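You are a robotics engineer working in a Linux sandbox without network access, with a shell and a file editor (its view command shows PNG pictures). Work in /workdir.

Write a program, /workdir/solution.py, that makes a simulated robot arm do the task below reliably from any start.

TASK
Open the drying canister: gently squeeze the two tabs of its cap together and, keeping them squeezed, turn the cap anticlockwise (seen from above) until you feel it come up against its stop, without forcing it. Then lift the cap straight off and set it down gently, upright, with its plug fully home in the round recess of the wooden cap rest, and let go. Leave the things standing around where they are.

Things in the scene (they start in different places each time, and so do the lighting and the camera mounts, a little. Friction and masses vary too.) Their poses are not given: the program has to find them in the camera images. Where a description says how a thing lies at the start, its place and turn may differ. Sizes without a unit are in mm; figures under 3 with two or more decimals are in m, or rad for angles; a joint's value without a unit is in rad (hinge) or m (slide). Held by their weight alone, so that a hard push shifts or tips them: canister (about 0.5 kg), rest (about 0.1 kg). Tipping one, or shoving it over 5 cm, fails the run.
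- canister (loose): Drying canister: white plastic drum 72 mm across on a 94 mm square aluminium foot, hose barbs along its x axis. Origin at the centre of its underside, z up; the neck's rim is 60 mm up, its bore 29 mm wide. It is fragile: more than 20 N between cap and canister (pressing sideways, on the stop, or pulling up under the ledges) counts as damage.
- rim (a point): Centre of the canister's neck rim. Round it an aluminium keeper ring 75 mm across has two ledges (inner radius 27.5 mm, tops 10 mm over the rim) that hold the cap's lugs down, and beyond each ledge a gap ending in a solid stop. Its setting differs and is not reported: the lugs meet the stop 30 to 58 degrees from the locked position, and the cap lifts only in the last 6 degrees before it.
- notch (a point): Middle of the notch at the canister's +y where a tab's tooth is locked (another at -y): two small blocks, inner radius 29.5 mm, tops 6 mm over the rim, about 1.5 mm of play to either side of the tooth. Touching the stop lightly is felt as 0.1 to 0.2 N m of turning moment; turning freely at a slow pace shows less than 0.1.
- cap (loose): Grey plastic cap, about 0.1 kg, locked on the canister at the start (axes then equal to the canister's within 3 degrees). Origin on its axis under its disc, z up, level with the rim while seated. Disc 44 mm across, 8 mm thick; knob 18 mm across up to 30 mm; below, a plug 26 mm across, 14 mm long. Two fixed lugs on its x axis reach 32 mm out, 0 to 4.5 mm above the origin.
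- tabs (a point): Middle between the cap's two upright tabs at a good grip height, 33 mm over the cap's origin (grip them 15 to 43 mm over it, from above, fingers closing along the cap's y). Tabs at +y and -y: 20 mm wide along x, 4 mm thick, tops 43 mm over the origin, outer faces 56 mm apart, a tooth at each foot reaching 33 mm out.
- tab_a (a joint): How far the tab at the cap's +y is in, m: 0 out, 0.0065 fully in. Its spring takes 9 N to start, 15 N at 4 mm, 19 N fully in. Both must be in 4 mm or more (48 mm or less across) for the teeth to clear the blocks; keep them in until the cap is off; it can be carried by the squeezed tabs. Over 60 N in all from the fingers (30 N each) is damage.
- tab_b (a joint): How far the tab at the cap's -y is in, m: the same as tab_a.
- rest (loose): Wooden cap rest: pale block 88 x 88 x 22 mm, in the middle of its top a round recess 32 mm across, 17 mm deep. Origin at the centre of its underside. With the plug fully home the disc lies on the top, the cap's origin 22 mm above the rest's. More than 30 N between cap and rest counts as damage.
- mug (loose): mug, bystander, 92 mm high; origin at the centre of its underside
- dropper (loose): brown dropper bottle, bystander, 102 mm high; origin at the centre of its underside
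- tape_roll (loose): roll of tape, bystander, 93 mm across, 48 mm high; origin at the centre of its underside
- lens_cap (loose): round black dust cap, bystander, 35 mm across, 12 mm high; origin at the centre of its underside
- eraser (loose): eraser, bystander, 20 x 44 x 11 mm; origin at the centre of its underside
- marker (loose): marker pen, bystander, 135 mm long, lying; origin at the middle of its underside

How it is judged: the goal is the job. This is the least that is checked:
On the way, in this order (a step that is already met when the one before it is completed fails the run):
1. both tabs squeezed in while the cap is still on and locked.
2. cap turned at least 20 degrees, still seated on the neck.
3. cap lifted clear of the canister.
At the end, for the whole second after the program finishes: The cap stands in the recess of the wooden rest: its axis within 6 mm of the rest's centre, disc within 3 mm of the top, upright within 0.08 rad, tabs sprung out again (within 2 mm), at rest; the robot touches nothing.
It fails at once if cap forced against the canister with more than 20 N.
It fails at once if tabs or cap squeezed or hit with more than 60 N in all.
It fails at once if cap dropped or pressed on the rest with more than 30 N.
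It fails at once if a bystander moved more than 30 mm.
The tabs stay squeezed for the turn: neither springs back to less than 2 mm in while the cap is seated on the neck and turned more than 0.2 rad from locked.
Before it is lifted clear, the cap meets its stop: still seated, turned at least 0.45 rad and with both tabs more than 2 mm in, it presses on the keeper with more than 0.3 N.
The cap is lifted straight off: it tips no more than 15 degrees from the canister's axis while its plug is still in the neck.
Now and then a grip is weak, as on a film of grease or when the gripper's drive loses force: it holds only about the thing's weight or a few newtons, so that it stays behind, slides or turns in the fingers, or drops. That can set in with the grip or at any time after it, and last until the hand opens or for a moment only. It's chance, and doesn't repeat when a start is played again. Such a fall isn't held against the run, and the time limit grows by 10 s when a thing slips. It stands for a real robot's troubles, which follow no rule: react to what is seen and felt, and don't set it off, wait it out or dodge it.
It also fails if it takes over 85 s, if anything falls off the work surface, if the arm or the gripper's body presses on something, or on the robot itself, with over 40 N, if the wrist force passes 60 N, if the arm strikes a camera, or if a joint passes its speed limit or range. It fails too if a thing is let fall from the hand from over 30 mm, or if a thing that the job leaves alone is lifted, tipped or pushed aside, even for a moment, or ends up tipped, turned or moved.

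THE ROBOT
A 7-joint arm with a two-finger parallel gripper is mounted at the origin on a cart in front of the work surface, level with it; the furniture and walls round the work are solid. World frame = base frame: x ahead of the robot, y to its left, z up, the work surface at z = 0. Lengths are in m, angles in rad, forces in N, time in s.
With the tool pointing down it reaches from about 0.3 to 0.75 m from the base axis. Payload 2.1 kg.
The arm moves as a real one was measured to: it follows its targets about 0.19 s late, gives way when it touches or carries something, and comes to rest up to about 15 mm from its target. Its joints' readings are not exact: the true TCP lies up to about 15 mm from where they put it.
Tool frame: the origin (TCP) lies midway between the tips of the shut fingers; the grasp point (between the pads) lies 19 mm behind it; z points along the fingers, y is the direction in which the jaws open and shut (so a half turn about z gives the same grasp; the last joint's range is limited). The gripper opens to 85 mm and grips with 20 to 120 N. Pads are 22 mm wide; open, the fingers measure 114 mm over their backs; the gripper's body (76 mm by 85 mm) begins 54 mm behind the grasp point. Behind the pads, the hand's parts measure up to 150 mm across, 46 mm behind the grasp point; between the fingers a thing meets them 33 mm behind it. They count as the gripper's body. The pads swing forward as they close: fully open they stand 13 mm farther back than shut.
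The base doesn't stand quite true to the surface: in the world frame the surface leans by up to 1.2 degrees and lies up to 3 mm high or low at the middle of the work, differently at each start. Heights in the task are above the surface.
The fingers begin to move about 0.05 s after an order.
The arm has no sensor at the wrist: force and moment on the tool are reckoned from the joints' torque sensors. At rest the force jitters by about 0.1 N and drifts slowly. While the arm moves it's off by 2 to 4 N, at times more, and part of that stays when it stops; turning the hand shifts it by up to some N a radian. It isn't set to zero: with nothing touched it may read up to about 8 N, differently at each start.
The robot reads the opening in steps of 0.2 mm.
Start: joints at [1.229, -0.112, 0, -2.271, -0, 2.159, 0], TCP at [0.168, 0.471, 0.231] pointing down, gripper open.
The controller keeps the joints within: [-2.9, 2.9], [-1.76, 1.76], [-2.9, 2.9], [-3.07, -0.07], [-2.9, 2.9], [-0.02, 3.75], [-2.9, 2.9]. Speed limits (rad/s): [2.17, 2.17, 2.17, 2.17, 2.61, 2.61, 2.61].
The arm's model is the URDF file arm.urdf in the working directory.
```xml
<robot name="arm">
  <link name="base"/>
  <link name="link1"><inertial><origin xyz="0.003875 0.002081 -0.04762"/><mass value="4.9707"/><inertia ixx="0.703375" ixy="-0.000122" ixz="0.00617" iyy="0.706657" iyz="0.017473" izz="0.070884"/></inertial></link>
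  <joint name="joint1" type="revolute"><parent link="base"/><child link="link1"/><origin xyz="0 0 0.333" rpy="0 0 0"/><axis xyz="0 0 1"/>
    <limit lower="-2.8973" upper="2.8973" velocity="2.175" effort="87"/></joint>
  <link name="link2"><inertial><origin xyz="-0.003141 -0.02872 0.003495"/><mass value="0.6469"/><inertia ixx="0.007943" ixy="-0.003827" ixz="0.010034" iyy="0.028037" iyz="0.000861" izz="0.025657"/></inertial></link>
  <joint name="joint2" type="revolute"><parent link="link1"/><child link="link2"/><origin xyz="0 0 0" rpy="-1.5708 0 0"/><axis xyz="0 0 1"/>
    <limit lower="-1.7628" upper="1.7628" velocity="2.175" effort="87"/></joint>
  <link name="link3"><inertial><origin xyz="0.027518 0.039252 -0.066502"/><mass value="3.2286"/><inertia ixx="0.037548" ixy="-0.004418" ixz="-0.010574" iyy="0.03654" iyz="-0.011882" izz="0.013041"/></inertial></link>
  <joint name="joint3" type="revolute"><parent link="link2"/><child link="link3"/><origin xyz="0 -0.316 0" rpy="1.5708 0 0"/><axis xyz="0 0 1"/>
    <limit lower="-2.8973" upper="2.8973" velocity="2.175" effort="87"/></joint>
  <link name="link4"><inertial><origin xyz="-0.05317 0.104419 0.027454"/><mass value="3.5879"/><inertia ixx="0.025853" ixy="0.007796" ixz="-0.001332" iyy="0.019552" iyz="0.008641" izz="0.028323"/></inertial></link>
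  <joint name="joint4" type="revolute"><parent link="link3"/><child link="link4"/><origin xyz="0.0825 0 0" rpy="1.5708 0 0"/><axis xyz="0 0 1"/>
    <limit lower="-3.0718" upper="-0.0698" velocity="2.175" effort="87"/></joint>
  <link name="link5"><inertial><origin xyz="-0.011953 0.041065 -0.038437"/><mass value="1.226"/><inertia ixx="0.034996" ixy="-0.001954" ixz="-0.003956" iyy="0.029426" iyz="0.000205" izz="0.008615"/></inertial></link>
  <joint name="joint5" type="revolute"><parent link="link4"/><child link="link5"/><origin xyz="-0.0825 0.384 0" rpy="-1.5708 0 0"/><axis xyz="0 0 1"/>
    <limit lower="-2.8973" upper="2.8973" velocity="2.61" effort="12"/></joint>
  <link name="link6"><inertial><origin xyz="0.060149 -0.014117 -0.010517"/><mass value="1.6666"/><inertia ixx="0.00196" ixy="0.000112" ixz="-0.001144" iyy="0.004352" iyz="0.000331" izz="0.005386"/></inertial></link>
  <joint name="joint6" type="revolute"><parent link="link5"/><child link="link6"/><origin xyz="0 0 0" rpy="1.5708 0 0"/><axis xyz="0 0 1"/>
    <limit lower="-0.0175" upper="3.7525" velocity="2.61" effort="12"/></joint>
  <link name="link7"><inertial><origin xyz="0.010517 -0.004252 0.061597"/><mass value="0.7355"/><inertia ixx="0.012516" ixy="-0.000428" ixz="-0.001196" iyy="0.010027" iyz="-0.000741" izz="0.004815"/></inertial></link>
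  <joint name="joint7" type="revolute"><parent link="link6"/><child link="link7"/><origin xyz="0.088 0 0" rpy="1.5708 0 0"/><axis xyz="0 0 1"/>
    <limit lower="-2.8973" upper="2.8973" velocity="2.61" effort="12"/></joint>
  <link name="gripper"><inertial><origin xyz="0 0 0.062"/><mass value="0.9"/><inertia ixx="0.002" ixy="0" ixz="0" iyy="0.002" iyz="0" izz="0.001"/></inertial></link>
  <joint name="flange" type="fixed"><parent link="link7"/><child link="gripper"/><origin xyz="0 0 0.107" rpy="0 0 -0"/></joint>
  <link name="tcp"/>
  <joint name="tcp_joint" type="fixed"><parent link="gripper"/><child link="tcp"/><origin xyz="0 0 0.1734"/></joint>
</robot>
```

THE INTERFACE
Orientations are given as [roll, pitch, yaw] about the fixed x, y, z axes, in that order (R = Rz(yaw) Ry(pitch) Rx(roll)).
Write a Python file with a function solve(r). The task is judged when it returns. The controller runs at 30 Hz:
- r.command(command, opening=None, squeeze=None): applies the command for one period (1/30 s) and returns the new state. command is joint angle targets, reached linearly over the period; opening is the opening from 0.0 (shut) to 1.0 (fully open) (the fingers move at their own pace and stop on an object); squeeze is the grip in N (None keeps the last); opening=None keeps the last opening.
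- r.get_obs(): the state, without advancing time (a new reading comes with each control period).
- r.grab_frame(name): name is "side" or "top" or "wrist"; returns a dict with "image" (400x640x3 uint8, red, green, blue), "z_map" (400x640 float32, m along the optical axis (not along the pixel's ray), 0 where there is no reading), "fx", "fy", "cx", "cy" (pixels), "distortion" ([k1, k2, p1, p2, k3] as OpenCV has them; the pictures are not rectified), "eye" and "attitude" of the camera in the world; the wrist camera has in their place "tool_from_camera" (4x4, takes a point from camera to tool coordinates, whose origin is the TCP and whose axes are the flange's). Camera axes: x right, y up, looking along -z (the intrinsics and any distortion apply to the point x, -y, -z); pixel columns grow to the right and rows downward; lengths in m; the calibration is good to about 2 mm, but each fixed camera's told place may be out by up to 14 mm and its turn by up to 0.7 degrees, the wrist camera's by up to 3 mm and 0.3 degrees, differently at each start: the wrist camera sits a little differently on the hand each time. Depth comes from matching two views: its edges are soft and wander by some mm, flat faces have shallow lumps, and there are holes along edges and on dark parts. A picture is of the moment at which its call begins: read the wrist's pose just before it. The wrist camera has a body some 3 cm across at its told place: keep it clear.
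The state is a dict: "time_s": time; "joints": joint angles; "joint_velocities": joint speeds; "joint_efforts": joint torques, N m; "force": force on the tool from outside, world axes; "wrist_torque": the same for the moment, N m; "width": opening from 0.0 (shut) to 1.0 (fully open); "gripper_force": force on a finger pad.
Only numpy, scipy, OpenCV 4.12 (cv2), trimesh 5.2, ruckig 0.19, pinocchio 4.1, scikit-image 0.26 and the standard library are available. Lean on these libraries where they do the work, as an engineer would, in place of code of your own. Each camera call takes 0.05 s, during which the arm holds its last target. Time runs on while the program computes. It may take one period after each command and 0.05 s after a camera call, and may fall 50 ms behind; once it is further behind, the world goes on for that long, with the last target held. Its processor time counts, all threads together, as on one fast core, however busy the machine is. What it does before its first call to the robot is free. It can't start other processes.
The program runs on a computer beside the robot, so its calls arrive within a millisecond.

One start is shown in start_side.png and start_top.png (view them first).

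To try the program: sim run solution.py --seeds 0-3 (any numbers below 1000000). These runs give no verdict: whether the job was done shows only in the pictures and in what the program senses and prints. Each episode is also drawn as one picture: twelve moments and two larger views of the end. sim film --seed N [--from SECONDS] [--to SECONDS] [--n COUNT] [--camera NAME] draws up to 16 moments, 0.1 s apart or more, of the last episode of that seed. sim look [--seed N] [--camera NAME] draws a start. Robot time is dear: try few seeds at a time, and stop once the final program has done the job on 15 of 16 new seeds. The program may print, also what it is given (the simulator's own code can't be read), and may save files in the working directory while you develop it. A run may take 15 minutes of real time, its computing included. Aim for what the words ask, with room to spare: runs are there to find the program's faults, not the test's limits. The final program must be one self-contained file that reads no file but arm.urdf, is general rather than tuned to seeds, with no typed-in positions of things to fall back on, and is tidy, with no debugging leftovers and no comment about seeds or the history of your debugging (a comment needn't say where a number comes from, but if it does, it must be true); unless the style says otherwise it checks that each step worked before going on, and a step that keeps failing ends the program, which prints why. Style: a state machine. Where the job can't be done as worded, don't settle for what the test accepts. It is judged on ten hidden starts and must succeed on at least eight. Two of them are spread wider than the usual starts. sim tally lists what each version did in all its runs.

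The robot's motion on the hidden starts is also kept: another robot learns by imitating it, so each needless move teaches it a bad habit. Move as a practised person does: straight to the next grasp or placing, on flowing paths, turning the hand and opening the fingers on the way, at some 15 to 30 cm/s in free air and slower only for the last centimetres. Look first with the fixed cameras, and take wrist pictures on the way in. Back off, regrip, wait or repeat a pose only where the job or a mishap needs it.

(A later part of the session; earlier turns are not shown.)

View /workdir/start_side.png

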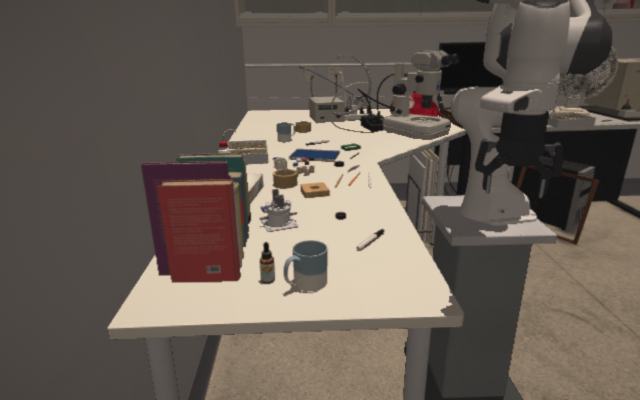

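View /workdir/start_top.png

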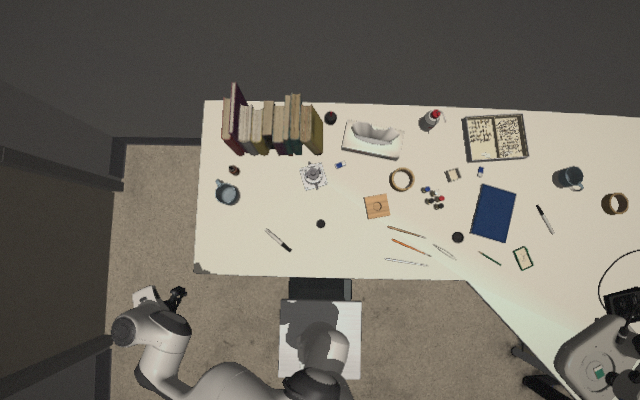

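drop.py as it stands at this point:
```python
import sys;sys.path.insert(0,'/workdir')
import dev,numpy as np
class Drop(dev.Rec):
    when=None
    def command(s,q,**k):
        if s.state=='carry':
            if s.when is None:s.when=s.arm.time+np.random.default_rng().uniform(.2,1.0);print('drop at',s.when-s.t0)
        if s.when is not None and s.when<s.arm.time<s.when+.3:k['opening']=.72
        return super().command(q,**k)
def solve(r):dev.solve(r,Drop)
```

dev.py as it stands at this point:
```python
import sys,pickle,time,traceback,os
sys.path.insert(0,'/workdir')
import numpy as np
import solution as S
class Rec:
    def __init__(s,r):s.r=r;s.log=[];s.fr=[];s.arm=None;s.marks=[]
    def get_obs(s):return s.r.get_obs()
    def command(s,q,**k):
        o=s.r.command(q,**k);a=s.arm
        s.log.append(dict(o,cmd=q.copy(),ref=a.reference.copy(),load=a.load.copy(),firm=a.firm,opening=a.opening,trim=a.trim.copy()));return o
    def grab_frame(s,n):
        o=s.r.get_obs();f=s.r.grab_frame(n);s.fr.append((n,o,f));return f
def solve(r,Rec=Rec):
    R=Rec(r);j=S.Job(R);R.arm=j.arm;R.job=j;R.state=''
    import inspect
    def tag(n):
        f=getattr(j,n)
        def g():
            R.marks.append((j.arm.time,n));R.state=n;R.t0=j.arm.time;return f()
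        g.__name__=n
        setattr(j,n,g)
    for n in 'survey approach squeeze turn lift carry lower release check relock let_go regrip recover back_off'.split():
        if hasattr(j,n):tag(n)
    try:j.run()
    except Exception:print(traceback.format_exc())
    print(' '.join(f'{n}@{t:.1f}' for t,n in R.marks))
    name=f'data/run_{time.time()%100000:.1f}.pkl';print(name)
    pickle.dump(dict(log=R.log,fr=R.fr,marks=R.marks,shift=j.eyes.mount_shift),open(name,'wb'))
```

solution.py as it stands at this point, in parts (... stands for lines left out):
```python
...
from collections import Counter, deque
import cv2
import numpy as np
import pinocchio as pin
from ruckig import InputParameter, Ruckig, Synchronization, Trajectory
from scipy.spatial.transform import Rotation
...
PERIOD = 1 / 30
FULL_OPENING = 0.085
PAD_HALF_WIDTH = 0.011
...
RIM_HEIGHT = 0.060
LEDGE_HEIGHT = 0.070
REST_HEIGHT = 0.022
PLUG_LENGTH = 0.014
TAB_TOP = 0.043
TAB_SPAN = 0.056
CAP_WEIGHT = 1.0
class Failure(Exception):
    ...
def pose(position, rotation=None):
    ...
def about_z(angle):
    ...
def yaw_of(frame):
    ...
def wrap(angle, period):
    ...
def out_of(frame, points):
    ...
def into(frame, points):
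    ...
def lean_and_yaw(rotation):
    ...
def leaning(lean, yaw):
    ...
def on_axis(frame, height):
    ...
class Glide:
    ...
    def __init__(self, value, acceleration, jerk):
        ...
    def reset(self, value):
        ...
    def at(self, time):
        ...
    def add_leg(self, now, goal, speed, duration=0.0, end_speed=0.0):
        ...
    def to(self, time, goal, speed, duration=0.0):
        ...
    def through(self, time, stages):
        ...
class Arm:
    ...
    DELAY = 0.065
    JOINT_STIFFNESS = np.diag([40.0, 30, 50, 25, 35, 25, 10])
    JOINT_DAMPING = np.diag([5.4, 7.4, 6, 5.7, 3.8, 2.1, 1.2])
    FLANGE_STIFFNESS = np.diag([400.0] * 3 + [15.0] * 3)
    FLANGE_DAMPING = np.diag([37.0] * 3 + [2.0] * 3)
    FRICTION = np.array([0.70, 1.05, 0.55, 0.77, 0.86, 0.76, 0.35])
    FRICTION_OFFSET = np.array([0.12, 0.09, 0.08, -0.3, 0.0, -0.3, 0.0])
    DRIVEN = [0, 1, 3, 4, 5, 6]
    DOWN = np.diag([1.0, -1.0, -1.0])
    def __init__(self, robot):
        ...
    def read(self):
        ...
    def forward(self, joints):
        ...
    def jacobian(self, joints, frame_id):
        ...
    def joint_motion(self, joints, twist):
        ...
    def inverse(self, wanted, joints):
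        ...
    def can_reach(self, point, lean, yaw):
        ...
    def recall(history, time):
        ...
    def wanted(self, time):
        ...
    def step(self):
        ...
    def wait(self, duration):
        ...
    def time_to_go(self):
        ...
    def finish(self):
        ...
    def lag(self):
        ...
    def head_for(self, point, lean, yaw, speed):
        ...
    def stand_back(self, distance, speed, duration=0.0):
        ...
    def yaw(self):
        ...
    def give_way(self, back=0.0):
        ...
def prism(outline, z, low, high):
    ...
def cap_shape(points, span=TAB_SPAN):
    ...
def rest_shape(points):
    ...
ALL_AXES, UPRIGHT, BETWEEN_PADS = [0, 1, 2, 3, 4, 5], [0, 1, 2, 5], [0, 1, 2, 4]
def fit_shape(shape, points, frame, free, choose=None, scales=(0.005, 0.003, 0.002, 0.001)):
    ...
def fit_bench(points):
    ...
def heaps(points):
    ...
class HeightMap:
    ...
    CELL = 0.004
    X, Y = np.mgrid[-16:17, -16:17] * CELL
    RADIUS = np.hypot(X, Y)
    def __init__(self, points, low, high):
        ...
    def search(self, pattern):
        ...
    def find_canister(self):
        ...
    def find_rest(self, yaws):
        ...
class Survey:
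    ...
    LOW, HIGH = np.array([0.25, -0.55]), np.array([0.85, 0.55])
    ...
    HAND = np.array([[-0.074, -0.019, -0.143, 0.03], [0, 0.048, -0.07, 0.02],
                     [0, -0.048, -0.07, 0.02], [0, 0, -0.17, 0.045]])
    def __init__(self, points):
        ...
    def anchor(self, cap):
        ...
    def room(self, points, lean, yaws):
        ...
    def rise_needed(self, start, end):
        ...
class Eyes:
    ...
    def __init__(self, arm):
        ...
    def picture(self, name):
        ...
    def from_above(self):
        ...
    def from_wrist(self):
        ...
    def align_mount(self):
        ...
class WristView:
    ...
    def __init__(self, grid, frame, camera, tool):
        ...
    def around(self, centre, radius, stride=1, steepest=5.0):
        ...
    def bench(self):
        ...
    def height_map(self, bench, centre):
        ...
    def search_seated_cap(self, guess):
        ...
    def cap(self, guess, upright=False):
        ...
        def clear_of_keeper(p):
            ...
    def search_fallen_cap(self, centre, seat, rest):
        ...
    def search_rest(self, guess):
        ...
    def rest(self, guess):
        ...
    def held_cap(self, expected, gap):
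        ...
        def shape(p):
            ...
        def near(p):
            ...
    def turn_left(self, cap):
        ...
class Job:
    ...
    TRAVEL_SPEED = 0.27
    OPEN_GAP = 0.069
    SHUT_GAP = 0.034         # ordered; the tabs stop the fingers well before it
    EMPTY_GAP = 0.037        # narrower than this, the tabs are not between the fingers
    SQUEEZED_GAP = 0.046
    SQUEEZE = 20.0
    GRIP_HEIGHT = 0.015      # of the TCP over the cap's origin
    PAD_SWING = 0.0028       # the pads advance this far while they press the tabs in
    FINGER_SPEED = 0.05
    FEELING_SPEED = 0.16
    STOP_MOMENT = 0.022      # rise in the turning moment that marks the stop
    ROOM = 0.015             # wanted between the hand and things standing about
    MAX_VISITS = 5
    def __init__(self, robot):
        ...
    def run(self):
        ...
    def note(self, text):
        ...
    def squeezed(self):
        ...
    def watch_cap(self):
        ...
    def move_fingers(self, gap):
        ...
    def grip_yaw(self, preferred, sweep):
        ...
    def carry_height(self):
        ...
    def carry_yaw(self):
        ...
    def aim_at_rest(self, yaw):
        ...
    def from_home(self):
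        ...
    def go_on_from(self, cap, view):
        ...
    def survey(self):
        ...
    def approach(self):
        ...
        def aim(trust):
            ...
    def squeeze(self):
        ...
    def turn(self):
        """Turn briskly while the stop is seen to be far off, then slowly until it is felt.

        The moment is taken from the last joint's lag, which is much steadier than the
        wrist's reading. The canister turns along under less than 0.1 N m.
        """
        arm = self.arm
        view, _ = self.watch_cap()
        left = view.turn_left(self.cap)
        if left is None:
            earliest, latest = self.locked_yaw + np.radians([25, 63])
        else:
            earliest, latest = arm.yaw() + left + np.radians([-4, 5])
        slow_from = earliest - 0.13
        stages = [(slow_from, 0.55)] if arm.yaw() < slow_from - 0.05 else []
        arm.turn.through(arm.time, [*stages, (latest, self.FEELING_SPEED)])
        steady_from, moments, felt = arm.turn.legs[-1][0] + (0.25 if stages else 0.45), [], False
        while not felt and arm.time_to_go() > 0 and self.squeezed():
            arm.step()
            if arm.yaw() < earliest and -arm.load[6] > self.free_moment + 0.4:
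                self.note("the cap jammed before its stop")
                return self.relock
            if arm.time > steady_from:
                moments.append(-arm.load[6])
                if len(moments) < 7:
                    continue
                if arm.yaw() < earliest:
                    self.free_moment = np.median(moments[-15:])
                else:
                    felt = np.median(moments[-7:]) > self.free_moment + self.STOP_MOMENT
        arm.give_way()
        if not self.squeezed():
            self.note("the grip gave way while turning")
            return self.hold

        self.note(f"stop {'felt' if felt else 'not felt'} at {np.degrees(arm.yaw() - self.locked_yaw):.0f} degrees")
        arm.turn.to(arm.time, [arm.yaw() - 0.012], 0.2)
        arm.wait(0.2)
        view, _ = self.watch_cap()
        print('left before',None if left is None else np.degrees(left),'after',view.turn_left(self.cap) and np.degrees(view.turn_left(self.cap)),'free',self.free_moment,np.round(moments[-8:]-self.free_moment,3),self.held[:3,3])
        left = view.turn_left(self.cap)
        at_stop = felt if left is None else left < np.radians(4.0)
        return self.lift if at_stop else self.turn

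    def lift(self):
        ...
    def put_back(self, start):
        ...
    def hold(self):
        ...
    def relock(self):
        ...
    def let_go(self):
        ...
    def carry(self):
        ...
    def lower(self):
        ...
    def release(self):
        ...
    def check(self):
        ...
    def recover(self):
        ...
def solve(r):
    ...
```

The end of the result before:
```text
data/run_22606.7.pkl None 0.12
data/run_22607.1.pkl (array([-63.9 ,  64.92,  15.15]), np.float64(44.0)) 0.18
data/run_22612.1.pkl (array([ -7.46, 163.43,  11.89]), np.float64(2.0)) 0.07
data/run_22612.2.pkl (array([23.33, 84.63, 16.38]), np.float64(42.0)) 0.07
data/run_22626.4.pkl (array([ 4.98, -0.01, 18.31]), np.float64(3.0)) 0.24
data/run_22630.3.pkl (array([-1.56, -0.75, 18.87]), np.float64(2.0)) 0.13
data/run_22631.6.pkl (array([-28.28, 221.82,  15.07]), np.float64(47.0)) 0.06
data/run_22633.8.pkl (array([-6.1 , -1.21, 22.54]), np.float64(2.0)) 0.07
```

```bash
cd /workdir; sed -e 's/run_226\*/run_22606*/' t_fall.py > t2.py; cat >> t2.py <<'E'
import solution as S
of=S.fit_shape
def f(shape,pts,*a,**k):
    c,h=of(shape,pts,*a,**k);s=h[h[:,2]>.015,1]
    if len(h)/len(pts)>.45:print(len(pts),len(h),(s>.02).sum(),(s<-.02).sum(),c[:3,3]*1e3,np.degrees(lean_and_yaw(c)[0]),np.degrees(lean_and_yaw(c)[1]))
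    return c,h
S.fit_shape=f
v.search_fallen_cap(v.tool[:3,3]*[1,1,0]+[0,0,.03],seat,pl.rest)
E
python t2.py
```

```text
data/run_22606.7.pkl None 0.12
155 76 0 4 [542.93  68.09  34.64] [-31.94 -12.9 ] 143.6813344565195
155 74 0 0 [544.09  69.42  34.71] [-28.88 -16.46] -13.05554142809351
155 70 0 0 [539.96  74.29  33.32] [-34.23 -27.19] 149.02038951344855
```

```bash
cd /workdir; cat > stay.py <<'E'
import sys;sys.path.insert(0,'/workdir')
import dev,numpy as np
class F(dev.Rec):
    done=False;on=False
    def get_obs(s):
        o=dict(s.r.get_obs())
        if s.on:o['width']=.49
        return o
    def command(s,q,**k):
        if s.state=='lift' and not s.done:s.on=True;k['opening']=.67
        elif s.on:
            s.done=True;s.n=getattr(s,'n',0)+1;s.on=s.n<6
        return super().command(q,**k)
def solve(r):dev.solve(r,F)
E
cat > drive.py <<'E'
import sys;sys.path.insert(0,'/workdir')
import dev,numpy as np
class F(dev.Rec):
    done=False;on=False
    def command(s,q,**k):
        if s.state=='turn' and not s.done and s.arm.time-s.t0>2.0:s.on=s.done=True
        if s.on and k['opening']>.7:s.on=False
        if s.on:k['opening']=max(.645,k['opening'])
        return super().command(q,**k)
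def solve(r):dev.solve(r,F)
E
sed -i 's/uniform(.2,1.0)/uniform(.4,.8)/' drop.py; sed -i 's/relock let_go/relock hold let_go/' dev.py
(sim run stay.py --seeds 26-27; sim run drive.py --seeds 28-28;  sim run drop.py --seeds 29-34) | grep -v -e drawn -e landed\ \\[ -e 'left before'
```

```text
seed 26: stopped at 35.07 s: the program stopped with an error, or used up its computing time (35.07 s, 0.12 s of it while the program computed)
  peaks (forces smoothed over 0.04 s; joint_speed as a share of its limit): {'wrist_N': 6.06, 'joint_speed': 0.31}
  printed:
    Traceback (most recent call last):
      File "/workdir/stay.py", line 14, in solve
        def solve(r):dev.solve(r,F)
                     ~~~~~~~~~^^^^^
      File "/workdir/dev.py", line 28, in solve
        pickle.dump(dict(log=R.log,fr=R.fr,marks=R.marks,shift=j.eyes.mount_shift),open(name,'wb'))
        ~~~~~~~~~~~^^^^^^^^^^^^^^^^^^^^^^^^^^^^^^^^^^^^^^^^^^^^^^^^^^^^^^^^^^^^^^^^^^^^^^^^^^^^^^^^
    OSError: [Errno 27] File too large
      7.8 s  stop felt at 56 degrees
      8.5 s  the cap slid in the fingers
    final False -0.027117091526164667 0.27769798398172707 0.060166044499006054 0.00375059933112922
     18.3 s  stop felt at 56 degrees
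     19.1 s  the cap is caught
    final False -0.029269301122443747 0.27676433283765733 0.060521417364515176 0.01273219994738734
     29.3 s  stop felt at 62 degrees
    final True -0.0003803517500530303 0.0003013065490016409 0.021730612745290128 0.008457981127362003
     35.0 s  done: the cap stands in the rest
    survey@0.0 approach@0.2 squeeze@4.0 turn@4.8 lift@8.1 relock@9.2 let_go@11.5 check@13.1 approach@13.1 squeeze@14.3 turn@15.1 lift@18.5 relock@20.0 let_go@22.3 check@23.9 approach@23.9 squeeze@25.0 turn@25.9 lift@29.5 carry@30.4 lower@31.9 release@33.5 check@35.0
    data/run_22833.0.pkl
seed 27: ran (26.36 s, 0.11 s of it while the program computed)
  peaks (forces smoothed over 0.04 s; joint_speed as a share of its limit): {'wrist_N': 10.72, 'joint_speed': 0.25}
  printed:
      7.2 s  stop felt at 48 degrees
      7.9 s  the cap slid in the fingers
    final False -0.03305234868485757 0.3140861365033208 0.060161284238830146 0.0028194878399041444
     17.1 s  stop felt at 49 degrees
     20.7 s  the cap landed 13 mm high
    final True 6.106478924919196e-05 -0.00028737969297168404 0.021795693768214584 0.010064521770005773
     25.0 s  done: the cap stands in the rest
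    survey@0.0 approach@0.2 squeeze@3.5 turn@4.4 lift@7.5 relock@8.6 let_go@10.7 check@12.2 approach@12.2 squeeze@13.4 turn@14.3 lift@17.4 carry@18.3 lower@19.7 carry@20.7 lower@22.0 release@23.5 check@25.0
    data/run_22822.1.pkl
2 run
seed 28: ran (18.33 s, 0.12 s of it while the program computed)
  peaks (forces smoothed over 0.04 s; joint_speed as a share of its limit): {'wrist_N': 4.38, 'joint_speed': 0.31}
  printed:
      6.3 s  the grip gave way while turning
    final False 0.19247868696600373 0.3507965177290342 0.0600786628421056 0.0037887702965441316
     10.8 s  stop felt at 53 degrees
    final True 0.0003750853619171961 0.001095956146282623 0.021783954275418394 0.009235403528167721
     17.0 s  done: the cap stands in the rest
    survey@0.0 approach@0.2 squeeze@3.4 turn@4.2 hold@6.3 let_go@6.4 check@7.9 approach@7.9 squeeze@9.1 turn@10.0 lift@11.1 carry@12.0 lower@13.9 release@15.4 check@17.0
    data/run_22862.8.pkl
1 run
seed 29: ran (13.35 s, 0.25 s of it while the program computed)
  peaks (forces smoothed over 0.04 s; joint_speed as a share of its limit): {'wrist_N': 4.44, 'joint_speed': 0.3}
  printed:
      7.7 s  stop felt at 57 degrees
    drop at 0.7148884975731384
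     10.1 s  the cap has dropped
    final True 0.01773856129086523 0.07117655168553816 0.016558055430563694 0.7251206342051052
    Traceback (most recent call last):
      File "/workdir/dev.py", line 24, in solve
        try:j.run()
            ~~~~~^^
      File "/workdir/solution.py", line 708, in run
        state = state()
      File "/workdir/dev.py", line 19, in g
        R.marks.append((j.arm.time,n));R.state=n;R.t0=j.arm.time;return f()
                                                                        ~^^
      File "/workdir/solution.py", line 817, in approach
        yaw = arm.yaw() if self.on_canister else self.grip_yaw(arm.yaw(), 0.0)
                                                 ~~~~~~~~~~~~~^^^^^^^^^^^^^^^^
      File "/workdir/solution.py", line 749, in grip_yaw
        raise Failure("the hand cannot get at the cap")
    solution.Failure: the hand cannot get at the cap
    
    survey@0.0 approach@0.2 squeeze@3.9 turn@4.8 lift@7.9 carry@8.8 lower@9.9 recover@10.1 approach@11.9
    data/run_22897.9.pkl
seed 30: stopped at 22.01 s: the program stopped with an error, or used up its computing time (22.01 s, 0.29 s of it while the program computed)
  peaks (forces smoothed over 0.04 s; joint_speed as a share of its limit): {'wrist_N': 4.64, 'joint_speed': 0.48}
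  printed:
    Traceback (most recent call last):
      File "/workdir/drop.py", line 10, in solve
        def solve(r):dev.solve(r,Drop)
                     ~~~~~~~~~^^^^^^^^
      File "/workdir/dev.py", line 28, in solve
        pickle.dump(dict(log=R.log,fr=R.fr,marks=R.marks,shift=j.eyes.mount_shift),open(name,'wb'))
        ~~~~~~~~~~~^^^^^^^^^^^^^^^^^^^^^^^^^^^^^^^^^^^^^^^^^^^^^^^^^^^^^^^^^^^^^^^^^^^^^^^^^^^^^^^^
    OSError: [Errno 27] File too large
      7.7 s  stop felt at 55 degrees
    drop at 0.4223653917874124
      9.9 s  the cap has dropped
    final True -0.1429012828625454 0.01705778581095946 0.01706807886915793 0.8088260121012097
    final True -0.0002569365669446369 -0.0013548001700309051 0.021954980340374297 0.0074964151773463175
     22.0 s  done: the cap stands in the rest
    survey@0.0 approach@0.2 squeeze@3.9 turn@4.8 lift@8.0 carry@8.9 recover@9.9 approach@11.1 squeeze@13.6 lift@14.5 carry@15.4 lower@18.3 release@20.4 check@22.0
    data/run_22922.4.pkl
seed 31: stopped at 22.52 s: the program stopped with an error, or used up its computing time (22.52 s, 0.3 s of it while the program computed)
  peaks (forces smoothed over 0.04 s; joint_speed as a share of its limit): {'wrist_N': 4.0, 'joint_speed': 0.74}
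  printed:
    Traceback (most recent call last):
      File "/workdir/drop.py", line 10, in solve
        def solve(r):dev.solve(r,Drop)
                     ~~~~~~~~~^^^^^^^^
      File "/workdir/dev.py", line 28, in solve
        pickle.dump(dict(log=R.log,fr=R.fr,marks=R.marks,shift=j.eyes.mount_shift),open(name,'wb'))
        ~~~~~~~~~~~^^^^^^^^^^^^^^^^^^^^^^^^^^^^^^^^^^^^^^^^^^^^^^^^^^^^^^^^^^^^^^^^^^^^^^^^^^^^^^^^
    OSError: [Errno 27] File too large
      7.8 s  stop felt at 49 degrees
    drop at 0.5514351775635618
     10.0 s  the cap has dropped
    final True -0.03585501314212438 0.19402822581154922 0.01623299397158142 0.774222977633894
    final True -0.0008015160529679118 -0.0003780277045943568 0.021539064369405368 0.02657622427069078
     22.5 s  done: the cap stands in the rest
    survey@0.0 approach@0.2 squeeze@4.1 turn@4.9 lift@8.0 carry@8.9 recover@10.0 approach@12.6 squeeze@15.3 lift@16.1 carry@17.0 lower@19.4 release@20.9 check@22.5
    data/run_22911.3.pkl
seed 32: ran (13.13 s, 0.23 s of it while the program computed)
  peaks (forces smoothed over 0.04 s; joint_speed as a share of its limit): {'wrist_N': 4.25, 'joint_speed': 0.32}
  printed:
      7.2 s  stop felt at 47 degrees
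    drop at 0.5372236081524786
      9.5 s  the cap has dropped
    final True 0.031633784353889874 0.14284721904839973 0.016563752285241415 0.7930299563226867
    Traceback (most recent call last):
      File "/workdir/dev.py", line 24, in solve
        try:j.run()
            ~~~~~^^
      File "/workdir/solution.py", line 708, in run
        state = state()
      File "/workdir/dev.py", line 19, in g
        R.marks.append((j.arm.time,n));R.state=n;R.t0=j.arm.time;return f()
                                                                        ~^^
      File "/workdir/solution.py", line 817, in approach
        yaw = arm.yaw() if self.on_canister else self.grip_yaw(arm.yaw(), 0.0)
                                                 ~~~~~~~~~~~~~^^^^^^^^^^^^^^^^
      File "/workdir/solution.py", line 749, in grip_yaw
        raise Failure("the hand cannot get at the cap")
    solution.Failure: the hand cannot get at the cap
    
    survey@0.0 approach@0.2 squeeze@3.6 turn@4.4 lift@7.5 carry@8.3 recover@9.5 approach@11.7
    data/run_22903.1.pkl
seed 33: stopped at 20.40 s: the program stopped with an error, or used up its computing time (20.4 s, 0.3 s of it while the program computed)
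  peaks (forces smoothed over 0.04 s; joint_speed as a share of its limit): {'wrist_N': 4.12, 'joint_speed': 0.55}
  printed:
    Traceback (most recent call last):
      File "/workdir/drop.py", line 10, in solve
        def solve(r):dev.solve(r,Drop)
                     ~~~~~~~~~^^^^^^^^
      File "/workdir/dev.py", line 28, in solve
        pickle.dump(dict(log=R.log,fr=R.fr,marks=R.marks,shift=j.eyes.mount_shift),open(name,'wb'))
        ~~~~~~~~~~~^^^^^^^^^^^^^^^^^^^^^^^^^^^^^^^^^^^^^^^^^^^^^^^^^^^^^^^^^^^^^^^^^^^^^^^^^^^^^^^^
    OSError: [Errno 27] File too large
      6.8 s  stop felt at 35 degrees
    drop at 0.7924555440106067
      9.3 s  the cap has dropped
    final True -0.015310723247191318 0.13102512678197506 0.016763527203389993 0.7829346800690001
    final True 0.00036335304106933984 -0.0006821704929581489 0.021901354104346925 0.02011473456156807
     20.4 s  done: the cap stands in the rest
    survey@0.0 approach@0.2 squeeze@3.6 turn@4.5 lift@7.1 carry@8.0 recover@9.3 approach@10.8 squeeze@13.4 lift@14.2 carry@15.1 lower@17.3 release@18.8 check@20.4
    data/run_22950.6.pkl
seed 34: stopped at 19.92 s: the program stopped with an error, or used up its computing time (19.92 s, 0.1 s of it while the program computed)
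  peaks (forces smoothed over 0.04 s; joint_speed as a share of its limit): {'wrist_N': 4.48, 'joint_speed': 0.38}
  printed:
    Traceback (most recent call last):
      File "/workdir/drop.py", line 10, in solve
        def solve(r):dev.solve(r,Drop)
                     ~~~~~~~~~^^^^^^^^
      File "/workdir/dev.py", line 28, in solve
        pickle.dump(dict(log=R.log,fr=R.fr,marks=R.marks,shift=j.eyes.mount_shift),open(name,'wb'))
        ~~~~~~~~~~~^^^^^^^^^^^^^^^^^^^^^^^^^^^^^^^^^^^^^^^^^^^^^^^^^^^^^^^^^^^^^^^^^^^^^^^^^^^^^^^^
    OSError: [Errno 27] File too large
      6.6 s  stop felt at 50 degrees
    drop at 0.40020199084466146
      8.8 s  the cap has dropped
    final True 0.0522273974782332 0.15151495465609952 0.01671624764787622 0.7842182758553197
    final True 0.00033153908514854685 -0.0009326173982944531 0.02201504151589772 0.010591116778246661
     19.9 s  done: the cap stands in the rest
    survey@0.0 approach@0.1 squeeze@3.0 turn@3.8 lift@6.9 carry@7.8 recover@8.8 approach@10.1 squeeze@12.6 lift@13.4 carry@14.3 lower@16.6 release@18.3 check@19.9
    data/run_22943.0.pkl
6 run
```

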